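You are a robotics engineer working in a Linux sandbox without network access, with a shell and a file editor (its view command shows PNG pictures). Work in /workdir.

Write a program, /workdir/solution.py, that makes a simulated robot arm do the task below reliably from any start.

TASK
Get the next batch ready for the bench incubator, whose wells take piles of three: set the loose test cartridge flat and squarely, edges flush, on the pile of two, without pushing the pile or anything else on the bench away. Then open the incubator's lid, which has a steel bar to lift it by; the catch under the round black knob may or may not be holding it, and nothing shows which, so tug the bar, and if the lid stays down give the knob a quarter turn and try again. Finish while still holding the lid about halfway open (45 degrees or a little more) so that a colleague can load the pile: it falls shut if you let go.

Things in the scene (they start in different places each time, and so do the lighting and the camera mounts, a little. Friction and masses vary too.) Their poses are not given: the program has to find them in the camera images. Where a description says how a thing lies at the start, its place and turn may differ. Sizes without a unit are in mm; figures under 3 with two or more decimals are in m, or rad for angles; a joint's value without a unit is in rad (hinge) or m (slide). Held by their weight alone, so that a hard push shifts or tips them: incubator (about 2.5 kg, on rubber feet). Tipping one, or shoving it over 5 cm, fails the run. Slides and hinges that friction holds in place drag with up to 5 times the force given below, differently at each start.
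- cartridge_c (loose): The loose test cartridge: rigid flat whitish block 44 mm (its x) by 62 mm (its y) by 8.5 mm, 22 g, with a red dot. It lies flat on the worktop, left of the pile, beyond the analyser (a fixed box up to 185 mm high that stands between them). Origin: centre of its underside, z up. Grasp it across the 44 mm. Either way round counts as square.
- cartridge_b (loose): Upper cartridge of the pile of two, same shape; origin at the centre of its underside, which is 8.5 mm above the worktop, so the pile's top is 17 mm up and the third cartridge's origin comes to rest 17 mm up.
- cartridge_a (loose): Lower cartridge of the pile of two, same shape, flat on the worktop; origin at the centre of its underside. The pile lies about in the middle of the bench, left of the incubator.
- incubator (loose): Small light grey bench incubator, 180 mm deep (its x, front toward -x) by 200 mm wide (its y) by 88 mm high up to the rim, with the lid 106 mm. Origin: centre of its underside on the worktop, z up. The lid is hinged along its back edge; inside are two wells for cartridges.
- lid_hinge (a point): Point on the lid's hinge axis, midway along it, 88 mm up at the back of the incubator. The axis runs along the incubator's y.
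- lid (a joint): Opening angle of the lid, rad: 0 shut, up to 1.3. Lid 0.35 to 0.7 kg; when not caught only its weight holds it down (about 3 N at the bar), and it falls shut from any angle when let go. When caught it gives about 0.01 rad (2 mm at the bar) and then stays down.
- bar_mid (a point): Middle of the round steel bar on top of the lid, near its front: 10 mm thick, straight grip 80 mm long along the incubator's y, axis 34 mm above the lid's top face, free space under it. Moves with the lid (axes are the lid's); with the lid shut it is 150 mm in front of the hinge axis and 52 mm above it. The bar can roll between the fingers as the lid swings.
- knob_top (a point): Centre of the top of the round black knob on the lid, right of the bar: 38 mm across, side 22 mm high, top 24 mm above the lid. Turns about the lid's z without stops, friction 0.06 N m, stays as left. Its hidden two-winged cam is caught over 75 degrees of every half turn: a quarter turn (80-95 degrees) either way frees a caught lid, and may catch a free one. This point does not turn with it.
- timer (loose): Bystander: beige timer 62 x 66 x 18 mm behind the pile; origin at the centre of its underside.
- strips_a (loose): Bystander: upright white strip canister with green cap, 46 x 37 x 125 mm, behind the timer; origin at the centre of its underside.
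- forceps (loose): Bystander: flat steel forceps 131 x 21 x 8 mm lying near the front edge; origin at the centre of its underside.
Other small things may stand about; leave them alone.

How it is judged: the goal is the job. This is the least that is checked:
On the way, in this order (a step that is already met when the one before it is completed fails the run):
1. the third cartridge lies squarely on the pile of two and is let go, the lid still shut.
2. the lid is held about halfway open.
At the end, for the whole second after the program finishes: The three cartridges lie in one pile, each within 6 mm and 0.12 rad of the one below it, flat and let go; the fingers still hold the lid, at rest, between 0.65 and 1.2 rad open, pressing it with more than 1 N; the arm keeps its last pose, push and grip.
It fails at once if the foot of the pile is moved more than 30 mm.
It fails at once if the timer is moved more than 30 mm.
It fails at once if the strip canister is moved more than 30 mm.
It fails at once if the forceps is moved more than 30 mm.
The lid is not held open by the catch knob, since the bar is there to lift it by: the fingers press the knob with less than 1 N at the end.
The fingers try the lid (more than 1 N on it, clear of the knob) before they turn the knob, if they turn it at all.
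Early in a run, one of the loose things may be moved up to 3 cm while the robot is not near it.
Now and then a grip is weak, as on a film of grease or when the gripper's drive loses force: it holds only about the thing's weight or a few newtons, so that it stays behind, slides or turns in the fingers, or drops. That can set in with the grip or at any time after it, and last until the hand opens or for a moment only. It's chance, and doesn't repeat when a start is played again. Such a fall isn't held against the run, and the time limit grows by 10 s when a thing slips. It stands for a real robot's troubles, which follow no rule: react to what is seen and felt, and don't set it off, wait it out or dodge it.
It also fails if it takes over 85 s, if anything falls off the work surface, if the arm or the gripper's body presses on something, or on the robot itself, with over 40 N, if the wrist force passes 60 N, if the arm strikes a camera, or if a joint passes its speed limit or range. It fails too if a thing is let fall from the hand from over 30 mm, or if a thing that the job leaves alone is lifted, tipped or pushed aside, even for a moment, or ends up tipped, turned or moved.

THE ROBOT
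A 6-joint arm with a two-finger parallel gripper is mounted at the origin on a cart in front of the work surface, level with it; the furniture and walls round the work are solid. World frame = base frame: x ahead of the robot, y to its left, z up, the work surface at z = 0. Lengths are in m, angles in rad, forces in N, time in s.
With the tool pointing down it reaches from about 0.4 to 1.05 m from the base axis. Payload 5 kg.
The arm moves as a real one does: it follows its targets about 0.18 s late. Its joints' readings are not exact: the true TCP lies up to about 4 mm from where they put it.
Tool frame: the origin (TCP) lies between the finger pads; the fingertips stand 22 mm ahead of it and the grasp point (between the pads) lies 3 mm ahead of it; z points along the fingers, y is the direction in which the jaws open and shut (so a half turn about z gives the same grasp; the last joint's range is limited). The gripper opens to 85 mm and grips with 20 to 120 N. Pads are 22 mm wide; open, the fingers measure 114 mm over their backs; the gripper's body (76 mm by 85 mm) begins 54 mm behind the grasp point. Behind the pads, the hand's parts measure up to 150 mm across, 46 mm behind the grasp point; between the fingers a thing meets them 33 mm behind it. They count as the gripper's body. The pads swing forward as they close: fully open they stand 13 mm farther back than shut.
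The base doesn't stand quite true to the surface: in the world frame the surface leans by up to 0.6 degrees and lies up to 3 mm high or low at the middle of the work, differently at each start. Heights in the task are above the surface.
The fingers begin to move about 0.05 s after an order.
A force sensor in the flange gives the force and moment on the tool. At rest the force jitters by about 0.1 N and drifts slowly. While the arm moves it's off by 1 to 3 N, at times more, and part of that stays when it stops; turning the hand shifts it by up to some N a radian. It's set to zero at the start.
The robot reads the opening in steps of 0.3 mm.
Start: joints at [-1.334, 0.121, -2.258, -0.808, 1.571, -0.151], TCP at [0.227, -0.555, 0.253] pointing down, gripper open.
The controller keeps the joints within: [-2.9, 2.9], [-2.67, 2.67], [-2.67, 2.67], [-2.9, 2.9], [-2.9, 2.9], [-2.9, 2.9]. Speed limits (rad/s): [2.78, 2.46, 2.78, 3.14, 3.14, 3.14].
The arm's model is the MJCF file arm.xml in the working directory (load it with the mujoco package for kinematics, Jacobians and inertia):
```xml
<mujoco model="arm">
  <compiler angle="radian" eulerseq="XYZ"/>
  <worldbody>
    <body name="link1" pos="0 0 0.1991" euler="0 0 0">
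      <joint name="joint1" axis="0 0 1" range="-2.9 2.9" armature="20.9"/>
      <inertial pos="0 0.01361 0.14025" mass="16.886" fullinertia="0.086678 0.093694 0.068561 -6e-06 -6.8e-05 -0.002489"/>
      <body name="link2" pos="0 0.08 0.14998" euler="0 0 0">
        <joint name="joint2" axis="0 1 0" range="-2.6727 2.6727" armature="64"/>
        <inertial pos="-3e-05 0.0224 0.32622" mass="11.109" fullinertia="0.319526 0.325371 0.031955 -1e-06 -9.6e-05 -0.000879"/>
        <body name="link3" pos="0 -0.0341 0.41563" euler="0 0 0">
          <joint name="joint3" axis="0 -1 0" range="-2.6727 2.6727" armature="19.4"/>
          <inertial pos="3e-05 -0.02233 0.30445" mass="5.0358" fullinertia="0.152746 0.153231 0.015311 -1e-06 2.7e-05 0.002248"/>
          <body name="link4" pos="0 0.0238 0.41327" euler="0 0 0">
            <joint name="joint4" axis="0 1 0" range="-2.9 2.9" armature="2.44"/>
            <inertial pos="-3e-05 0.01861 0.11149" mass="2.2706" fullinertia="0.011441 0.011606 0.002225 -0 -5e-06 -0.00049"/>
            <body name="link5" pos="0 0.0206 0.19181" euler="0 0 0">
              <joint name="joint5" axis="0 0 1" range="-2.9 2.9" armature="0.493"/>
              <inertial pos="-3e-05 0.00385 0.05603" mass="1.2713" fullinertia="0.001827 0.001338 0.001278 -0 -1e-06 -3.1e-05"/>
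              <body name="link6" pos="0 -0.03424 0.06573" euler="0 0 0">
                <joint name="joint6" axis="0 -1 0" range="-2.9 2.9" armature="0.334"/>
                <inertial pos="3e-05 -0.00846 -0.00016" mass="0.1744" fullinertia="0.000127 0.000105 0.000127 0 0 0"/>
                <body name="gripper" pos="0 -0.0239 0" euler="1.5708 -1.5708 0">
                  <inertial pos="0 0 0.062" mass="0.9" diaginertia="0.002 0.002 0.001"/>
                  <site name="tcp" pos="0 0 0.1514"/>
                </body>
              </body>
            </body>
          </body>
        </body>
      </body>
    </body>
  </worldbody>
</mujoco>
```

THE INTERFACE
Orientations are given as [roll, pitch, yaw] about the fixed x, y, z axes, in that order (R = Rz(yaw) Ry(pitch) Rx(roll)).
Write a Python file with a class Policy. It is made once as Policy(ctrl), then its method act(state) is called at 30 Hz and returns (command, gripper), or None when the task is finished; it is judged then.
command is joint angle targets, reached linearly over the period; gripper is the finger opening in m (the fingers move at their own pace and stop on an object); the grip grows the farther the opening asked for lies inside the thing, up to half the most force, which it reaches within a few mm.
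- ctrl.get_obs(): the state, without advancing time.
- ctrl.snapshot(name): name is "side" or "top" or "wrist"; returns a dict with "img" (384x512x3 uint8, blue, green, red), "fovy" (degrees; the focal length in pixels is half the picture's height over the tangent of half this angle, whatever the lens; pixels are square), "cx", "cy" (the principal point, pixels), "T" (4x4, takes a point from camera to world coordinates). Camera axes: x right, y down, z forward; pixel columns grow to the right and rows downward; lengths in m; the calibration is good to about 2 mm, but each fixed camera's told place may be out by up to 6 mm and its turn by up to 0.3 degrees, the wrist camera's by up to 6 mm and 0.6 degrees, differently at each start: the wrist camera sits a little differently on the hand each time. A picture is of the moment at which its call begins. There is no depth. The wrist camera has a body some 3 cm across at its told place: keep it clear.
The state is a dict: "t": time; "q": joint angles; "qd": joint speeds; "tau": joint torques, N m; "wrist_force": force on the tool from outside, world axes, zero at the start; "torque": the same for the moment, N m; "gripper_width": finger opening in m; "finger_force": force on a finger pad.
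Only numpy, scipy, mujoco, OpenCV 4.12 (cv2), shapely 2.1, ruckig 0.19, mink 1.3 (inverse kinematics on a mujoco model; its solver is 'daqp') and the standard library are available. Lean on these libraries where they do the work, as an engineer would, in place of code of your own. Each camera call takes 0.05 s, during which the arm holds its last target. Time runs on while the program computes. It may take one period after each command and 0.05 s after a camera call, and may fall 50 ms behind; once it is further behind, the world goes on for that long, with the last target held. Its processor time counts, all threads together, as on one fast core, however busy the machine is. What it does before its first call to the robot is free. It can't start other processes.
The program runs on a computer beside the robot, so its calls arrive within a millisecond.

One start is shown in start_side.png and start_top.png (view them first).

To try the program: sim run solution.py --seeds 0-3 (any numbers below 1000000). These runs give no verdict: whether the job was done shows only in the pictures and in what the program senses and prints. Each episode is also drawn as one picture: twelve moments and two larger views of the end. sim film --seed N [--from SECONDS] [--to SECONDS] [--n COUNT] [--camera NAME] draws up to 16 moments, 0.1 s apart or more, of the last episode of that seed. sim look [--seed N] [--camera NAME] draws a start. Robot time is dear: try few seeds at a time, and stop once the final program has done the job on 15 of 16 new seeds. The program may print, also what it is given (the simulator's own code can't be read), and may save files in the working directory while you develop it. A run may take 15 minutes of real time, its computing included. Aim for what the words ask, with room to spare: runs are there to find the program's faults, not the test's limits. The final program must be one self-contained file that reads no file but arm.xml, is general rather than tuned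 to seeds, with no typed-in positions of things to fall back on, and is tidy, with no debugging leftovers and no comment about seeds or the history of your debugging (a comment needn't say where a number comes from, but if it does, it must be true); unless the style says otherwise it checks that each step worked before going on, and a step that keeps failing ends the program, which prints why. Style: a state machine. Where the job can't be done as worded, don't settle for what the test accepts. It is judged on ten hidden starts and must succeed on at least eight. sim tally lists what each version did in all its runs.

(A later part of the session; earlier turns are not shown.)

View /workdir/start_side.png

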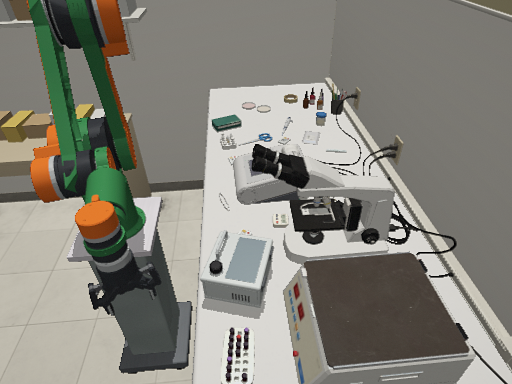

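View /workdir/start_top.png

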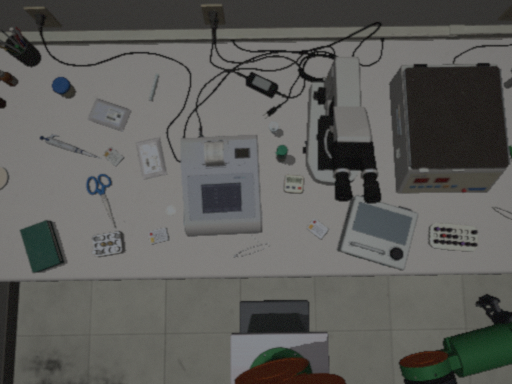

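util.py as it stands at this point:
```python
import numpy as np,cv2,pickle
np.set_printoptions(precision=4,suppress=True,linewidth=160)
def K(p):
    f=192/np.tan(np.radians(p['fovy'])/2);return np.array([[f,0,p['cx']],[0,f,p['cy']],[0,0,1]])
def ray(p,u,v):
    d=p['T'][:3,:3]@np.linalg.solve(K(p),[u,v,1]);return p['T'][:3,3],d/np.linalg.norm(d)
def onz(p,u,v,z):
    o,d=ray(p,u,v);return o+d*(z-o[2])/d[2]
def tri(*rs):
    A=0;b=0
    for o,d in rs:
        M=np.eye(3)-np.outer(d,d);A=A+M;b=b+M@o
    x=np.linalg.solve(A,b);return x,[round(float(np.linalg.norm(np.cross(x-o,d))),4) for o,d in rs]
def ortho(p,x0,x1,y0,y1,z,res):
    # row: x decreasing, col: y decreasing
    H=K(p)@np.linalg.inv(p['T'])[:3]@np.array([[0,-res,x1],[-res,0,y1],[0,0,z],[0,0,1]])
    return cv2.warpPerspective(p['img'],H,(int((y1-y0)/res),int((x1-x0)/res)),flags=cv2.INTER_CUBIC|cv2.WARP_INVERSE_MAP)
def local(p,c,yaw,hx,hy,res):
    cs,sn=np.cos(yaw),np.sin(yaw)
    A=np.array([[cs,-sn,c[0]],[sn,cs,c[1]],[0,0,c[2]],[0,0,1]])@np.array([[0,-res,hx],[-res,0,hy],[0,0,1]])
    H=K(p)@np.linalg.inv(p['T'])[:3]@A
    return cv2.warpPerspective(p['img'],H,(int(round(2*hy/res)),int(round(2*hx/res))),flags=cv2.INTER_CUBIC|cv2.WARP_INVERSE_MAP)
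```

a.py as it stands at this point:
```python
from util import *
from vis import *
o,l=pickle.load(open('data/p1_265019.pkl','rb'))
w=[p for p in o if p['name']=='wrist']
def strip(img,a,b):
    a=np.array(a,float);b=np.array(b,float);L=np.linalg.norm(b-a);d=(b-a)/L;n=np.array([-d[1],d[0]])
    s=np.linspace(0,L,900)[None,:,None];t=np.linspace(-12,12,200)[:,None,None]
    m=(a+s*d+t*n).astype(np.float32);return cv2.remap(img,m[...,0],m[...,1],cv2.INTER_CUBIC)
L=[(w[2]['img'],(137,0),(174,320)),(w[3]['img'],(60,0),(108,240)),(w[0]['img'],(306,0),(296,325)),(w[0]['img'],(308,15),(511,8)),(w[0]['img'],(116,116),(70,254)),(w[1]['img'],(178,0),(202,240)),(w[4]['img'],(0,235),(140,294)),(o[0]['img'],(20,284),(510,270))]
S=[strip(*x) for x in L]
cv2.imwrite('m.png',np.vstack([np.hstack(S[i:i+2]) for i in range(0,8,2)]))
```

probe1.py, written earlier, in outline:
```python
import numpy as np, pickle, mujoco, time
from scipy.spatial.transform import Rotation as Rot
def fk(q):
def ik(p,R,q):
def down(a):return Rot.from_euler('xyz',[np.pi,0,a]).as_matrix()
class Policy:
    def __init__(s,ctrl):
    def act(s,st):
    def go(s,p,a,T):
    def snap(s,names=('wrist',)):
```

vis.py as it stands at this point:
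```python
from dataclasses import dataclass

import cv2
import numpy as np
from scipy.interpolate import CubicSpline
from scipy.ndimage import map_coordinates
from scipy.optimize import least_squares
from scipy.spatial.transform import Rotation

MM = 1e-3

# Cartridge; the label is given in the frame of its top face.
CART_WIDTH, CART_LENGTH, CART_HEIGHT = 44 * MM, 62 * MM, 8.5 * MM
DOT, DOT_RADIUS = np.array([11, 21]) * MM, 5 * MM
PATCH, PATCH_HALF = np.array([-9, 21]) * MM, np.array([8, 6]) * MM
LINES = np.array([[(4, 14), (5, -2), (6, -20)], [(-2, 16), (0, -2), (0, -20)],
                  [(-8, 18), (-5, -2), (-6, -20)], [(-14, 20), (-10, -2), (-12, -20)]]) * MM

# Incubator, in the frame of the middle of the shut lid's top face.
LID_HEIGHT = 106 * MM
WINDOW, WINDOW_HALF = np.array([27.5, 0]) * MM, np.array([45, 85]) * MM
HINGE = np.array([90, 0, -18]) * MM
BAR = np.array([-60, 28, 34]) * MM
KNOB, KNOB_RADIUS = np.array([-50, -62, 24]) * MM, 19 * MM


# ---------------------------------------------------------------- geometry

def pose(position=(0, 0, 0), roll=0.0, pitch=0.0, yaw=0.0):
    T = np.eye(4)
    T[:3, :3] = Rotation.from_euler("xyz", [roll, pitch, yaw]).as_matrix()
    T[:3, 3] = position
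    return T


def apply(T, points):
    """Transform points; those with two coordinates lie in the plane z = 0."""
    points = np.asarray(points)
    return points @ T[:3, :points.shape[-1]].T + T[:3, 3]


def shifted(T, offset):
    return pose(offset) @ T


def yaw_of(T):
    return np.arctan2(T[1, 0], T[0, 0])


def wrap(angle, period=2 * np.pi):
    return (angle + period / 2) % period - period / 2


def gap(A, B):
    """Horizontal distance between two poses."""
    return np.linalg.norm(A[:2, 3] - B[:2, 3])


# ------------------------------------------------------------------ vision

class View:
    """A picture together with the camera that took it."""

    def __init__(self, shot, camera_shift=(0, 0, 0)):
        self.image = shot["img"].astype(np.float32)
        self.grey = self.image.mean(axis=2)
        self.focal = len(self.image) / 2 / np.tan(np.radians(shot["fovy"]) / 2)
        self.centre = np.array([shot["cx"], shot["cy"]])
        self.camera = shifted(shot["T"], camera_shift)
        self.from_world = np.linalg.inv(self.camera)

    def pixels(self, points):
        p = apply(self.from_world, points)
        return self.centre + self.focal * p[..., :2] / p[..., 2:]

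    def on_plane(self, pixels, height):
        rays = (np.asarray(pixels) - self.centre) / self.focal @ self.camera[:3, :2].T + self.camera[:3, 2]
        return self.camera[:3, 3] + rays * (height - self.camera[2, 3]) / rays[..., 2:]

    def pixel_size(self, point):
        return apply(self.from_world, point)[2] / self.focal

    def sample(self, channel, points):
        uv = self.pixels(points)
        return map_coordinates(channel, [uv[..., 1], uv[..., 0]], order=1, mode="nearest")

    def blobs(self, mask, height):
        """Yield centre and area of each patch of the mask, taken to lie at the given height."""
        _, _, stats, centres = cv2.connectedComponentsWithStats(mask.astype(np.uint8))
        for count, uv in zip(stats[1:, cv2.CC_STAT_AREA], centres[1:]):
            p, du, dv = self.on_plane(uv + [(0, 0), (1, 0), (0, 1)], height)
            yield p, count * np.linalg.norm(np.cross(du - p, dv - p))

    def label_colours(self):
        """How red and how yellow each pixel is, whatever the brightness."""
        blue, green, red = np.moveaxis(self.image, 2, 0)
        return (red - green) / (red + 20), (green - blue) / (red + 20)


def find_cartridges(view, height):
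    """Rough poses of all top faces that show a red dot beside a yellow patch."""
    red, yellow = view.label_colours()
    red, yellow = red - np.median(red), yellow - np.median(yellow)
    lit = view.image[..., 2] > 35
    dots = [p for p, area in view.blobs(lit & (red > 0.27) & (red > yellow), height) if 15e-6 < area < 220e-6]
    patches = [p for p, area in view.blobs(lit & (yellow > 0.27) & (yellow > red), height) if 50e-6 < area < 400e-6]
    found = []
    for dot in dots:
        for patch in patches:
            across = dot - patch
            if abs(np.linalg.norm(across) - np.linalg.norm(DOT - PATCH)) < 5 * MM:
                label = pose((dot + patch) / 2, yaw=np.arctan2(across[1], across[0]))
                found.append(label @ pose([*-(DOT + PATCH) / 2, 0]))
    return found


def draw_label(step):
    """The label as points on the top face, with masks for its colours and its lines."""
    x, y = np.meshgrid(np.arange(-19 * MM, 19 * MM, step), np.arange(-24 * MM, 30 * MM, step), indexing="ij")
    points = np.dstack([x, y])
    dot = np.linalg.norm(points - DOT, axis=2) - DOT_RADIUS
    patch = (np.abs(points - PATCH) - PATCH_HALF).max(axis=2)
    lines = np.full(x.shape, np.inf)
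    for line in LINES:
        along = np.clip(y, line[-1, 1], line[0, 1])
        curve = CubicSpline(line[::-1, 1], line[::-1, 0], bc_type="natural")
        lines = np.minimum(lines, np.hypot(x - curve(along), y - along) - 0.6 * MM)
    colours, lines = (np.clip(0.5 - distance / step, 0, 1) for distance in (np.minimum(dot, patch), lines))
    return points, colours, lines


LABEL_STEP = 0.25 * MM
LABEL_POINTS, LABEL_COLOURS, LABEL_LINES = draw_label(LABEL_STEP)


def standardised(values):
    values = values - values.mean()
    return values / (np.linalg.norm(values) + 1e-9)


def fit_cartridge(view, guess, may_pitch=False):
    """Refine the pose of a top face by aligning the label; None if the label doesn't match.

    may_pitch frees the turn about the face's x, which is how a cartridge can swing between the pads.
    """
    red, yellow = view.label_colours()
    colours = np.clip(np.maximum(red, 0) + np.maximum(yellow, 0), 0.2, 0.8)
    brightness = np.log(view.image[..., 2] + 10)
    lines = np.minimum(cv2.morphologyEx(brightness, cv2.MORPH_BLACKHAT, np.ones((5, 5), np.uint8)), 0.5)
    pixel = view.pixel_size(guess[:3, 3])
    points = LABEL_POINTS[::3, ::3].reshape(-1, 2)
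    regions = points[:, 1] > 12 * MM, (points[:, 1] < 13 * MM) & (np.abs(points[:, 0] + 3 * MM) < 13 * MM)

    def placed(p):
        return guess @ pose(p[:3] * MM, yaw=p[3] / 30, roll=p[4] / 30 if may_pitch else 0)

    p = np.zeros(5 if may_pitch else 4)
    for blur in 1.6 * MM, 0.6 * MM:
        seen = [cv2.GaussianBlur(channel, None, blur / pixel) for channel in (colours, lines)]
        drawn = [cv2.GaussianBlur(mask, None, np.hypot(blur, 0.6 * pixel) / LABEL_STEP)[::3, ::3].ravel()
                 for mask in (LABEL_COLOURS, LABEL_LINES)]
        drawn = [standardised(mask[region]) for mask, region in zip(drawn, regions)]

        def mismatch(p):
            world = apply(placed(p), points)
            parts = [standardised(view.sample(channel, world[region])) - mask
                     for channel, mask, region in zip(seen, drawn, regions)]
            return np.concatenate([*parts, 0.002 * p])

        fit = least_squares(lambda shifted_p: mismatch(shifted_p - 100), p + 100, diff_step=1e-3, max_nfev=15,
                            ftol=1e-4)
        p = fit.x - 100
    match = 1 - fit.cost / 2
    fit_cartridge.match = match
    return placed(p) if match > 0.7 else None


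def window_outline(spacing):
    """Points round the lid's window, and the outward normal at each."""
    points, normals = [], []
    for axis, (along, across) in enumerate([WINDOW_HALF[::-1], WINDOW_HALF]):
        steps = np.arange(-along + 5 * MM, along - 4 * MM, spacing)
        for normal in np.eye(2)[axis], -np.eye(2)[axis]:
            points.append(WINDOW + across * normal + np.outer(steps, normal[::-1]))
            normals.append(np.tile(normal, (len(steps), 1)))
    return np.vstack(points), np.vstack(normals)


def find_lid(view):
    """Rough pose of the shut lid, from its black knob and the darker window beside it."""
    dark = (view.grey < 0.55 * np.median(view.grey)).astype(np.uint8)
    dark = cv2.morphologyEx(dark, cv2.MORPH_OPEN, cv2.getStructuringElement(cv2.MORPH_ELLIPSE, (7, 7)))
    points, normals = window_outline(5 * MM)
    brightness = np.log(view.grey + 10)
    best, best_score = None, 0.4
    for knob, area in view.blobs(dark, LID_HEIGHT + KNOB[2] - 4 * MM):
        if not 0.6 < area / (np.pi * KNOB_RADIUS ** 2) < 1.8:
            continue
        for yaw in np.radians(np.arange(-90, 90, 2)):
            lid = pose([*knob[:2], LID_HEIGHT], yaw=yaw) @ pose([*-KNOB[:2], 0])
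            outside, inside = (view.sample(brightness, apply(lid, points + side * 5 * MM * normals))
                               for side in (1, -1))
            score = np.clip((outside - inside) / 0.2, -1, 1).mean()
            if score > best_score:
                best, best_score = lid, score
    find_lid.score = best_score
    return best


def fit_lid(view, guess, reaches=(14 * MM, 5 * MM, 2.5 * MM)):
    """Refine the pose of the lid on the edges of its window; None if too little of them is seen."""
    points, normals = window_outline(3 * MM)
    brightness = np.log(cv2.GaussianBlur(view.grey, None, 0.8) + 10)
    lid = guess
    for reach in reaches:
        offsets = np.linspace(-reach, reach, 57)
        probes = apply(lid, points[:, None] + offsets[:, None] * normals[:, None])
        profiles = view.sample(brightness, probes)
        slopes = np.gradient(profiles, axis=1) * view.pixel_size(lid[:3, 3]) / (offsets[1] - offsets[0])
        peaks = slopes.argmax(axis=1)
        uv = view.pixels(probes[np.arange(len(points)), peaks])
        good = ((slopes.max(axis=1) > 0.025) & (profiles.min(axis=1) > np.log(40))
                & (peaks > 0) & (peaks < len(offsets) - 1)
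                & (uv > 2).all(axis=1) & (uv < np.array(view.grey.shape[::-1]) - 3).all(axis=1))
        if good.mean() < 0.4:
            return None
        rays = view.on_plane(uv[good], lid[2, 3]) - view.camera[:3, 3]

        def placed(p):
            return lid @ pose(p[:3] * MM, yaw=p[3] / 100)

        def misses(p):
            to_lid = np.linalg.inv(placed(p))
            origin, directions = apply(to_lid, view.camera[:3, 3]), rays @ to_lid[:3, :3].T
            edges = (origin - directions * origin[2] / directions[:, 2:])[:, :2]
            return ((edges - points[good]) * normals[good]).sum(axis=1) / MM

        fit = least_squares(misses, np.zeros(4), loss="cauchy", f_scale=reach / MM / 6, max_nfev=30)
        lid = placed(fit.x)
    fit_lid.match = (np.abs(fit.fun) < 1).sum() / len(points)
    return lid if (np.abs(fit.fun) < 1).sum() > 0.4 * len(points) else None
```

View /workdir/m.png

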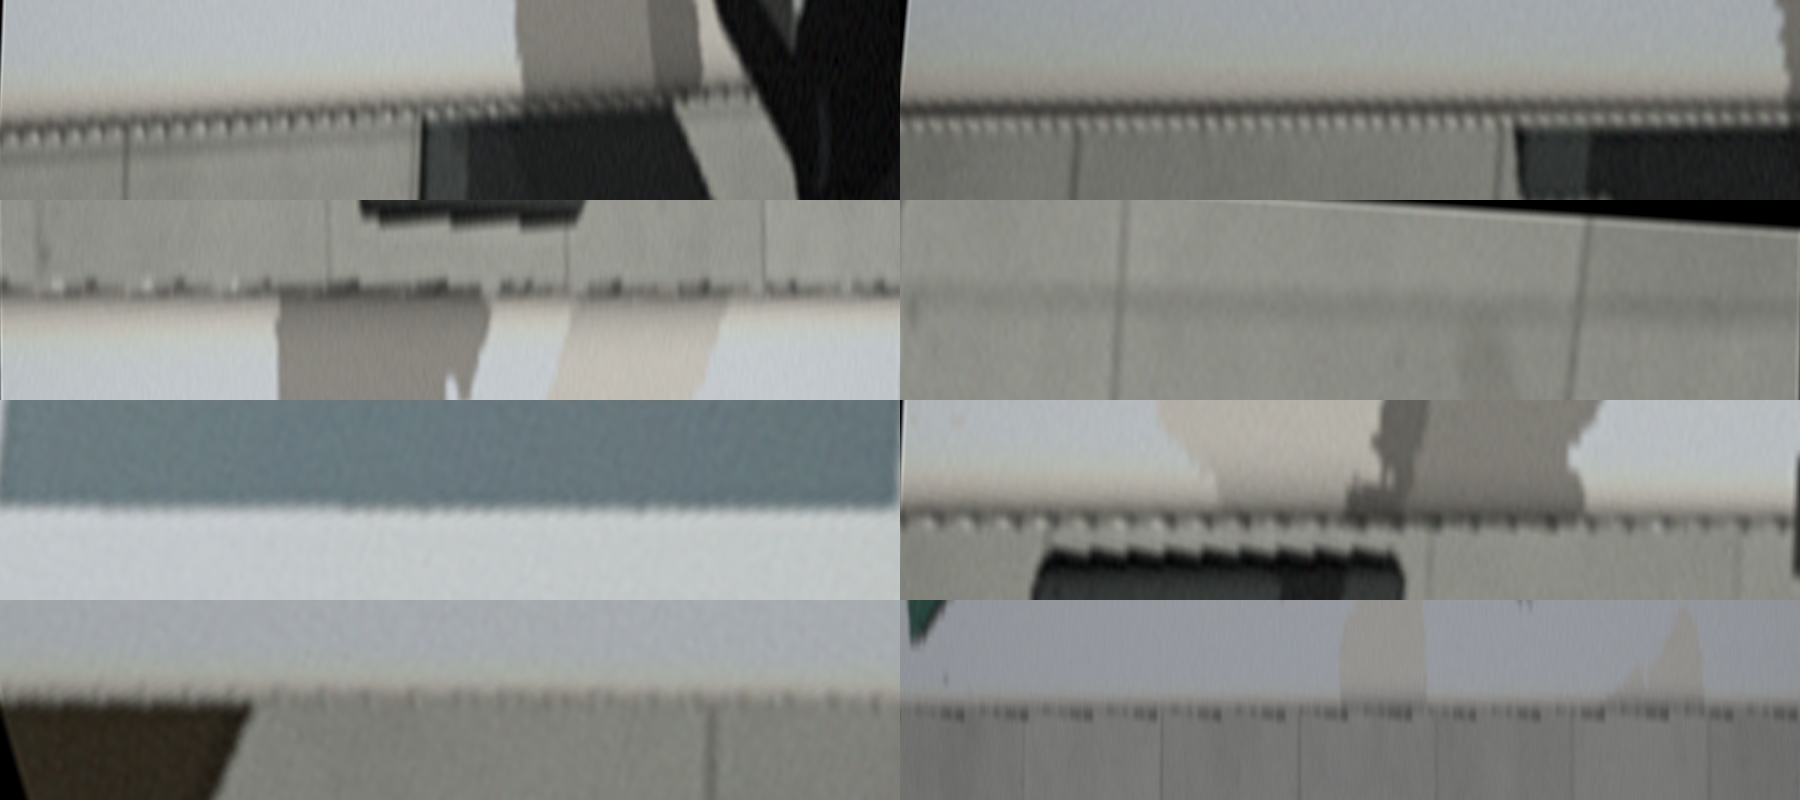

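```bash
cd /workdir; python3 - <<'E'
s=open('vis.py').read()
a=s.index('def find_cartridges');b=s.index('def draw_label')
s=s[:a]+'''def find_cartridges(view, height):
    """Rough poses of all top faces that show a red dot beside a yellow patch."""
    red, yellow = view.label_colours()
    red, yellow = red - np.median(red), yellow - np.median(yellow)
    lit = view.image[..., 2] > 35
    level = 0.16 if view.camera[2, 3] > 1 else 0.27     # from afar the colours are washed out
    dots = [p for p, area in view.blobs(lit & (red > level) & (red > yellow), height) if 15e-6 < area < 220e-6]
    patches = [p for p, area in view.blobs(lit & (yellow > level) & (yellow > red), height) if 60e-6 < area < 400e-6]
    found = []
    for dot in dots:
        for patch in patches:
            across = dot - patch
            if abs(np.linalg.norm(across) - np.linalg.norm(DOT - PATCH)) < 4 * MM:
                label = pose((dot + patch) / 2, yaw=np.arctan2(across[1], across[0]))
                found.append(label @ pose([*-(DOT + PATCH) / 2, 0]))
    return found


'''+s[b:]
a=s.index('def find_lid');b=s.index('def fit_lid')
s=s[:a]+'''def best_lid(view, candidates):
    """Of several lid poses, the one whose window is most plainly darker than its surround; None if none is."""
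    points, normals = window_outline(8 * MM)
    brightness = np.log(view.grey + 10)
    candidates = np.array(candidates)
    outside, inside = (view.sample(brightness, (points + side * 4 * MM * normals) @ candidates[:, :3, :2].mT
                                   + candidates[:, None, :3, 3]) for side in (1, -1))
    scores = np.clip((outside - inside) / 0.1, -1, 1).mean(axis=1)
    best_lid.score = scores.max()
    return candidates[scores.argmax()] if scores.max() > 0.5 else None


def find_lid(view):
    """Rough pose of the shut lid, from the round dark knob and the window beside it."""
    height = LID_HEIGHT + KNOB[2] - 4 * MM
    radius = KNOB_RADIUS * view.focal / (view.camera[2, 3] - height)
    brightness = np.log(view.grey + 10)
    spots = cv2.GaussianBlur(brightness, None, radius) - cv2.GaussianBlur(brightness, None, 0.6 * radius)
    rows, columns = np.nonzero((spots == cv2.dilate(spots, np.ones((15, 15)))) & (spots > 0.06))
    knobs = view.on_plane(np.c_[columns, rows], height)
    turns = [pose(yaw=yaw) @ pose([*-KNOB[:2], 0]) for yaw in np.radians(np.arange(-90, 90, 2))]
    places = [pose([x, y, LID_HEIGHT]) for x, y, _ in knobs]
    return best_lid(view, [place @ turn for place in places for turn in turns]) if places else None


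'''+s[b:]
s=s.replace('candidates[:, :3, :2].mT','candidates[:, :3, :2].swapaxes(1, 2)')
open('vis.py','w').write(s)
E
cat > a.py <<'E'
from util import *
from vis import *
import time
tops=pickle.load(open('data/tops.pkl','rb'));res=[]
for s,t in enumerate(tops):
    t0=time.time();v=View(t);cs=find_cartridges(v,.012);lid=find_lid(v)
    f=lambda T:'(%.3f %.3f %4.0f r%.3f)'%(T[0,3],T[1,3],np.degrees(yaw_of(T)),np.hypot(*T[:2,3]))
    n=len(cs);cs=[c for c in cs if c[0,3]>.3]
    cs.sort(key=lambda T:T[1,3]);res.append((cs,lid))
    print(s,f(lid) if lid is not None else None,round(best_lid.score,2),*map(f,cs),n,round(time.time()-t0,2))
pickle.dump(res,open('data/dist.pkl','wb'))
E
python3 a.py
```

```text
0 (0.488 -0.240  -32 r0.544) 0.87 (0.425 0.010    0 r0.425) (0.489 0.397    2 r0.630) (0.757 0.561  -39 r0.942) 3 2.3
1 (0.526 -0.197  -10 r0.561) 0.79 (0.452 0.027    7 r0.453) (0.553 0.434    4 r0.703) (0.756 0.561  -40 r0.941) 3 0.82
2 (0.499 -0.239  -26 r0.554) 0.84 (0.555 -0.052  -18 r0.558) (0.455 0.410   27 r0.612) (0.755 0.561  -41 r0.941) 3 0.88
3 (0.684 -0.229   -2 r0.721) 0.85 (0.457 -0.112  -20 r0.470) (0.516 0.446   56 r0.682) (0.757 0.561  -42 r0.942) 3 0.23
4 (0.507 -0.221  -28 r0.553) 0.85 (0.492 -0.028    3 r0.493) (0.581 0.409   11 r0.711) (0.756 0.561  -41 r0.942) 3 0.24
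5 (0.685 -0.229    0 r0.723) 0.72 (0.529 -0.090  -32 r0.537) (0.394 0.469   46 r0.613) (0.756 0.561  -41 r0.942) 3 0.76
6 (0.527 -0.238   -8 r0.578) 0.8 (0.508 -0.063   -3 r0.512) (0.549 0.366   37 r0.660) (0.756 0.561  -42 r0.942) 4 0.24
7 (0.520 -0.205  -28 r0.559) 0.78 (0.558 -0.034   27 r0.559) (0.390 0.366   10 r0.535) (0.756 0.562  -43 r0.942) 3 0.25
8 (0.474 -0.199  -12 r0.514) 1.0 (0.534 -0.012    5 r0.534) (0.443 0.438   30 r0.623) (0.757 0.560  -39 r0.942) 3 0.59
9 (0.535 -0.246  -14 r0.589) 0.8 (0.441 0.020   20 r0.442) (0.539 0.477   27 r0.720) (0.756 0.561  -42 r0.941) 3 0.25
10 (0.473 -0.285  -24 r0.552) 0.96 (0.566 -0.078   -2 r0.571) (0.407 0.322   30 r0.519) (0.757 0.560  -38 r0.942) 3 0.23
11 (0.454 -0.253  -38 r0.520) 1.0 (0.420 -0.047  -37 r0.423) (0.416 0.432   32 r0.600) (0.757 0.562  -39 r0.943) 3 0.27
12 (0.460 -0.217  -26 r0.508) 0.99 (0.536 -0.026  -14 r0.537) (0.404 0.309   23 r0.508) (0.756 0.560  -39 r0.941) 3 0.29
13 (0.503 -0.231  -30 r0.554) 0.78 (0.552 -0.033  -29 r0.553) (0.553 0.434    4 r0.703) (0.758 0.560  -38 r0.943) 3 0.26
14 (0.538 -0.263    2 r0.598) 0.86 (0.595 -0.038   -7 r0.597) (0.423 0.330   28 r0.536) (0.758 0.561  -37 r0.943) 3 0.22
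15 (0.467 -0.177  -34 r0.499) 0.72 (0.562 -0.015  -11 r0.562) (0.410 0.362   29 r0.547) (0.756 0.560  -37 r0.941) 3 0.36
16 (0.492 -0.219  -16 r0.538) 0.83 (0.441 0.073   37 r0.447) (0.562 0.436   37 r0.711) (0.757 0.561  -39 r0.942) 3 0.31
17 (0.490 -0.289  -22 r0.568) 0.73 (0.502 -0.016   14 r0.502) (0.447 0.369   -9 r0.579) 2 0.27
18 (0.460 -0.221  -20 r0.510) 1.0 (0.544 -0.052   -4 r0.546) (0.584 0.398  -13 r0.707) (0.757 0.560  -38 r0.942) 3 0.27
19 (0.479 -0.261  -40 r0.545) 0.82 (0.500 -0.017    6 r0.500) (0.519 0.393   33 r0.651) (0.758 0.559  -37 r0.942) 3 0.24
20 (0.454 -0.271  -16 r0.529) 1.0 (0.549 -0.104   10 r0.558) (0.515 0.445   27 r0.681) (0.757 0.561  -39 r0.942) 3 0.22
21 (0.682 -0.230   -2 r0.720) 0.73 (0.613 -0.118  -43 r0.624) (0.477 0.417   15 r0.634) (0.759 0.559  -35 r0.943) 3 0.25
22 (0.500 -0.299  -14 r0.583) 0.82 (0.427 0.044   24 r0.430) (0.496 0.430   21 r0.656) (0.757 0.561  -39 r0.942) 3 0.35
23 (0.463 -0.240  -36 r0.522) 0.93 (0.570 -0.103  -14 r0.579) (0.520 0.389   -1 r0.650) (0.756 0.562  -41 r0.942) 3 0.25
24 (0.461 -0.203  -10 r0.504) 0.96 (0.447 -0.035  -15 r0.448) (0.483 0.429   31 r0.646) (0.758 0.561  -38 r0.943) 3 0.31
25 (0.511 -0.245  -22 r0.567) 0.74 (0.556 -0.054    0 r0.558) (0.409 0.423   12 r0.588) (0.757 0.561  -37 r0.942) 3 0.37
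26 (0.484 -0.243  -20 r0.541) 0.88 (0.615 -0.056   -9 r0.617) (0.561 0.392   -4 r0.684) (0.758 0.560  -39 r0.943) 3 0.28
27 (0.442 -0.243  -18 r0.504) 0.99 (0.656 -0.033  -12 r0.656) (0.471 0.432   -5 r0.639) (0.755 0.562  -42 r0.941) 3 0.72
28 (0.521 -0.262  -26 r0.583) 0.72 (0.438 -0.076    3 r0.445) (0.553 0.393   -4 r0.679) (0.757 0.561  -39 r0.942) 3 0.24
29 (0.487 -0.333  -22 r0.590) 0.95 (0.467 -0.131   -0 r0.485) (0.523 0.368   -3 r0.639) (0.756 0.561  -41 r0.942) 3 0.26
30 (0.459 -0.289  -24 r0.542) 0.99 (0.510 -0.085  -26 r0.517) (0.619 0.367   23 r0.720) (0.755 0.562  -42 r0.941) 3 0.33
31 (0.476 -0.272  -22 r0.548) 0.79 (0.539 -0.019  -17 r0.539) (0.536 0.442    2 r0.695) (0.755 0.562  -42 r0.942) 3 0.23
32 (0.544 -0.222  -12 r0.588) 0.76 (0.618 -0.003   -0 r0.618) (0.436 0.422   40 r0.607) (0.757 0.561  -38 r0.942) 3 0.31
33 (0.488 -0.258  -22 r0.552) 0.78 (0.433 0.031    4 r0.434) (0.497 0.442   45 r0.665) (0.758 0.560  -39 r0.943) 4 0.29
34 (0.469 -0.167  -10 r0.498) 1.0 (0.446 0.037   21 r0.448) (0.430 0.382   67 r0.575) 2 0.24
35 (0.448 -0.354  -22 r0.571) 1.0 (0.509 -0.043   24 r0.511) (0.542 0.477  -13 r0.722) 2 0.2
36 (0.464 -0.295  -18 r0.550) 0.99 (0.524 -0.100    4 r0.534) (0.440 0.436   27 r0.619) (0.757 0.561  -41 r0.942) 3 0.27
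37 (0.455 -0.354  -18 r0.576) 1.0 (0.492 -0.142  -19 r0.512) (0.420 0.398   14 r0.578) (0.757 0.560  -39 r0.942) 3 0.24
38 (0.446 -0.298  -24 r0.537) 1.0 (0.600 -0.163  -13 r0.622) (0.473 0.407   32 r0.624) (0.756 0.561  -42 r0.941) 3 0.22
39 (0.485 -0.215  -20 r0.531) 0.84 (0.526 -0.036    5 r0.527) (0.569 0.378   17 r0.684) (0.757 0.560  -41 r0.942) 3 0.22
40 (0.504 -0.255  -34 r0.565) 0.74 (0.426 -0.099   -5 r0.438) (0.443 0.313    2 r0.542) (0.755 0.561  -44 r0.941) 3 0.47
41 (0.497 -0.311  -18 r0.586) 0.83 (0.423 -0.089   11 r0.432) (0.556 0.410   55 r0.690) (0.758 0.561  -39 r0.943) 3 0.2
42 (0.530 -0.257   -8 r0.589) 0.82 (0.500 -0.023   20 r0.501) (0.426 0.325    2 r0.536) (0.758 0.560  -37 r0.942) 3 0.2
43 (0.471 -0.306  -20 r0.562) 0.86 (0.487 -0.057  -24 r0.490) (0.425 0.390  -14 r0.577) (0.757 0.560  -38 r0.941) 3 0.3
44 (0.450 -0.272    0 r0.526) 1.0 (0.522 -0.023  -16 r0.523) (0.546 0.471  -16 r0.721) (0.758 0.560  -37 r0.943) 3 0.26
45 (0.534 -0.248   -2 r0.589) 0.89 (0.497 -0.081  -18 r0.504) (0.617 0.370  -10 r0.719) (0.756 0.561  -38 r0.942) 3 0.38
46 (0.484 -0.223  -10 r0.533) 1.0 (0.462 -0.050   -6 r0.465) (0.435 0.389   36 r0.584) (0.757 0.561  -37 r0.942) 3 0.38
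47 (0.689 -0.229   -2 r0.726) 0.84 (0.482 -0.067   -0 r0.486) (0.426 0.299   -8 r0.521) (0.757 0.560  -40 r0.942) 3 0.22
48 (0.449 -0.269  -24 r0.524) 1.0 (0.460 -0.099  -17 r0.471) (0.385 0.415   21 r0.566) (0.757 0.561  -37 r0.942) 3 0.78
49 (0.501 -0.310  -22 r0.589) 0.87 (0.461 -0.075   32 r0.467) (0.500 0.390   23 r0.634) (0.757 0.560  -39 r0.942) 3 0.24
50 (0.443 -0.311  -16 r0.542) 1.0 (0.563 -0.137   -8 r0.579) (0.412 0.371   62 r0.555) (0.757 0.561  -40 r0.942) 3 0.24
51 (0.479 -0.259  -16 r0.545) 0.91 (0.618 -0.134  -15 r0.633) (0.419 0.350   32 r0.546) (0.756 0.561  -39 r0.942) 3 0.45
52 (0.489 -0.296  -40 r0.572) 0.87 (0.429 0.051  -11 r0.432) (0.487 0.398  -15 r0.629) (0.758 0.561  -38 r0.943) 3 0.27
53 (0.464 -0.289  -20 r0.546) 1.0 (0.579 -0.012   15 r0.579) (0.489 0.445   42 r0.661) (0.756 0.560  -40 r0.941) 3 0.25
54 (0.475 -0.347  -18 r0.588) 0.86 (0.457 -0.079  -11 r0.464) (0.411 0.443   28 r0.605) (0.757 0.561  -38 r0.942) 3 0.23
55 (0.459 -0.251  -20 r0.523) 1.0 (0.574 -0.120   -4 r0.586) (0.526 0.450   35 r0.693) (0.756 0.560  -38 r0.941) 3 0.63
56 (0.491 -0.307  -14 r0.579) 0.76 (0.474 -0.109   -7 r0.486) (0.542 0.446   46 r0.701) (0.756 0.561  -41 r0.942) 3 0.22
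57 (0.527 -0.240  -16 r0.579) 0.88 (0.437 0.067   29 r0.442) (0.550 0.380    8 r0.668) (0.756 0.561  -40 r0.941) 3 0.27
58 (0.479 -0.274  -24 r0.552) 0.82 (0.582 -0.142  -17 r0.599) (0.528 0.428   13 r0.680) 2 0.2
59 (0.451 -0.290  -28 r0.536) 1.0 (0.528 -0.088   -4 r0.535) (0.476 0.377  -22 r0.607) 2 0.29
```

```bash
cd /workdir; cat > a.py <<'E'
from probe1 import *
q0=np.array([-.2,0,-2.5,-1,1.57,0])
for r in (.42,.43,.44):
  for z in (.038,.05,.07,.1,.15,.2,.25):
    out=[]
    for az in (0,90,180,270):
        t=None
        for tilt in np.arange(0,45,1.):
            ax=np.array([-np.sin(np.radians(az)),np.cos(np.radians(az)),0])
            R=Rot.from_rotvec(ax*np.radians(tilt)).as_matrix()@down(0)
            q=ik(np.array([r,0,z]),R,q0)
            if abs(q[2])<2.66:t=tilt;break
        out.append(t)
    print(r,z,'lean out,left,in,right',out)
from util import *
o,l=pickle.load(open('data/p1_265019.pkl','rb'))
qs=np.array([s['q'] for s,_ in l[1:]]);print(qs.min(0));print([ (round(s['t'],2),(s['q']-c).round(4)) for s,c in l[250:300:7]])
E
python3 a.py
```

```text
0.42 0.038 lean out,left,in,right [np.float64(9.0), np.float64(20.0), np.float64(14.0), np.float64(39.0)]
0.42 0.05 lean out,left,in,right [np.float64(10.0), np.float64(28.0), np.float64(17.0), np.float64(40.0)]
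0.42 0.07 lean out,left,in,right [np.float64(11.0), np.float64(38.0), np.float64(22.0), np.float64(42.0)]
0.42 0.1 lean out,left,in,right [np.float64(11.0), None, np.float64(28.0), np.float64(42.0)]
0.42 0.15 lean out,left,in,right [np.float64(10.0), None, np.float64(38.0), np.float64(39.0)]
0.42 0.2 lean out,left,in,right [np.float64(7.0), None, None, np.float64(30.0)]
0.42 0.25 lean out,left,in,right [np.float64(2.0), np.float64(44.0), None, np.float64(12.0)]
0.43 0.038 lean out,left,in,right [np.float64(5.0), np.float64(10.0), np.float64(11.0), np.float64(33.0)]
0.43 0.05 lean out,left,in,right [np.float64(7.0), np.float64(18.0), np.float64(15.0), np.float64(35.0)]
0.43 0.07 lean out,left,in,right [np.float64(8.0), np.float64(29.0), np.float64(21.0), np.float64(37.0)]
0.43 0.1 lean out,left,in,right [np.float64(9.0), np.float64(42.0), np.float64(27.0), np.float64(38.0)]
0.43 0.15 lean out,left,in,right [np.float64(8.0), None, np.float64(37.0), np.float64(35.0)]
0.43 0.2 lean out,left,in,right [np.float64(5.0), None, None, np.float64(26.0)]
0.43 0.25 lean out,left,in,right [np.float64(1.0), np.float64(33.0), None, np.float64(2.0)]
0.44 0.038 lean out,left,in,right [np.float64(0.0), np.float64(0.0), np.float64(0.0), np.float64(0.0)]
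0.44 0.05 lean out,left,in,right [np.float64(2.0), np.float64(6.0), np.float64(12.0), np.float64(27.0)]
0.44 0.07 lean out,left,in,right [np.float64(5.0), np.float64(19.0), np.float64(19.0), np.float64(31.0)]
0.44 0.1 lean out,left,in,right [np.float64(7.0), np.float64(32.0), np.float64(26.0), np.float64(33.0)]
0.44 0.15 lean out,left,in,right [np.float64(6.0), np.float64(43.0), np.float64(36.0), np.float64(30.0)]
0.44 0.2 lean out,left,in,right [np.float64(3.0), np.float64(41.0), None, np.float64(20.0)]
0.44 0.25 lean out,left,in,right [np.float64(0.0), np.float64(0.0), np.float64(0.0), np.float64(0.0)]
[-1.3341 -0.4139 -2.671  -1.2847  1.5707 -1.9448]
[(8.78, array([-0.0002, -0.0032,  0.0008,  0.0018,  0.    , -0.0001])), (9.12, array([-0.    , -0.0024,  0.0001,  0.0001,  0.    , -0.0017])), (9.35, array([-0.    , -0.0001,  0.    ,  0.0001,  0.    , -0.0861])), (9.58, array([-0.    , -0.0001,  0.    ,  0.    ,  0.    , -0.2268])), (9.82, array([ 0.    , -0.0001,  0.    ,  0.    , -0.    , -0.2676])), (10.05, array([ 0.    , -0.0001,  0.    ,  0.0001,  0.    , -0.166 ])), (10.28, array([-0.    , -0.    ,  0.0001,  0.    , -0.    , -0.0333])), (10.52, array([-0.    , -0.0001,  0.    ,  0.    , -0.    , -0.0031]))]
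```

```bash
cd /workdir; cat > a.py <<'E'
from util import *
o,l=pickle.load(open('data/p1_265019.pkl','rb'))
for p in o:print(p['name'],p['H'][:3,3])
s=[p for p in o if p['name']=='side'];t=[p for p in o if p['name']=='top']
def proj(p,X):
    x=K(p)@(np.linalg.inv(p['T'])[:3]@np.r_[X,1]);return x[:2]/x[2]
def draw(p,sc,box):
    im=cv2.resize(p['img'],None,fx=sc,fy=sc,interpolation=cv2.INTER_CUBIC)
    def poly(P,c):cv2.polylines(im,[np.array([(proj(p,X)+.5)*sc for X in P]).astype(np.int32)],True,c,1)
    H=p['H'];a=np.linspace(0,6.28,30)
    for z,r in ((-.151,.04),(-.21,.04),(-.29,.036)):poly([H[:3,:3]@[r*np.cos(b),r*np.sin(b),z]+H[:3,3] for b in a],(255,0,0))
    for y in (.052,.305):poly([(.47,y,0),(.47,y,.075),(.72,y,.175),(.78,y,.175),(.78,y,0)],(0,0,255))
    for y in(-.157,-.228):
      for x,z in((.545,.397),(.615,.36)):poly([(x+.021*np.cos(b)*.47,y+.021*np.sin(b),z+.021*np.cos(b)*.88) for b in a],(0,255,0))
    poly([(.665,-.10,.135),(.665,-.26,.135),(.8,-.26,.135),(.8,-.1,.135)],(0,255,255))
    poly([(.64,-.09,.04),(.64,-.28,.04),(.8,-.28,.04),(.8,-.09,.04)],(255,0,255))
    return im[box[0]*sc:box[1]*sc,box[2]*sc:box[3]*sc]
cv2.imwrite('m.png',np.vstack([draw(s[1],6,(100,280,140,400)),draw(t[0],6,(110,260,160,420))]))
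E
python3 a.py
```

View /workdir/m.png

```text
top [ 0.2268 -0.5551  0.2527]
side [ 0.2268 -0.5551  0.2527]
wrist [ 0.3798 -0.2706  0.2798]
side [ 0.3798 -0.2704  0.2797]
top [ 0.3798 -0.2703  0.2797]
wrist [ 0.4257 -0.0703  0.2735]
side [ 0.4256 -0.0703  0.2735]
top [ 0.4257 -0.0703  0.2736]
wrist [0.4801 0.3285 0.2404]
wrist [0.4812 0.3505 0.1026]
side [0.4811 0.3505 0.1024]
wrist [0.48   0.35   0.1001]
```

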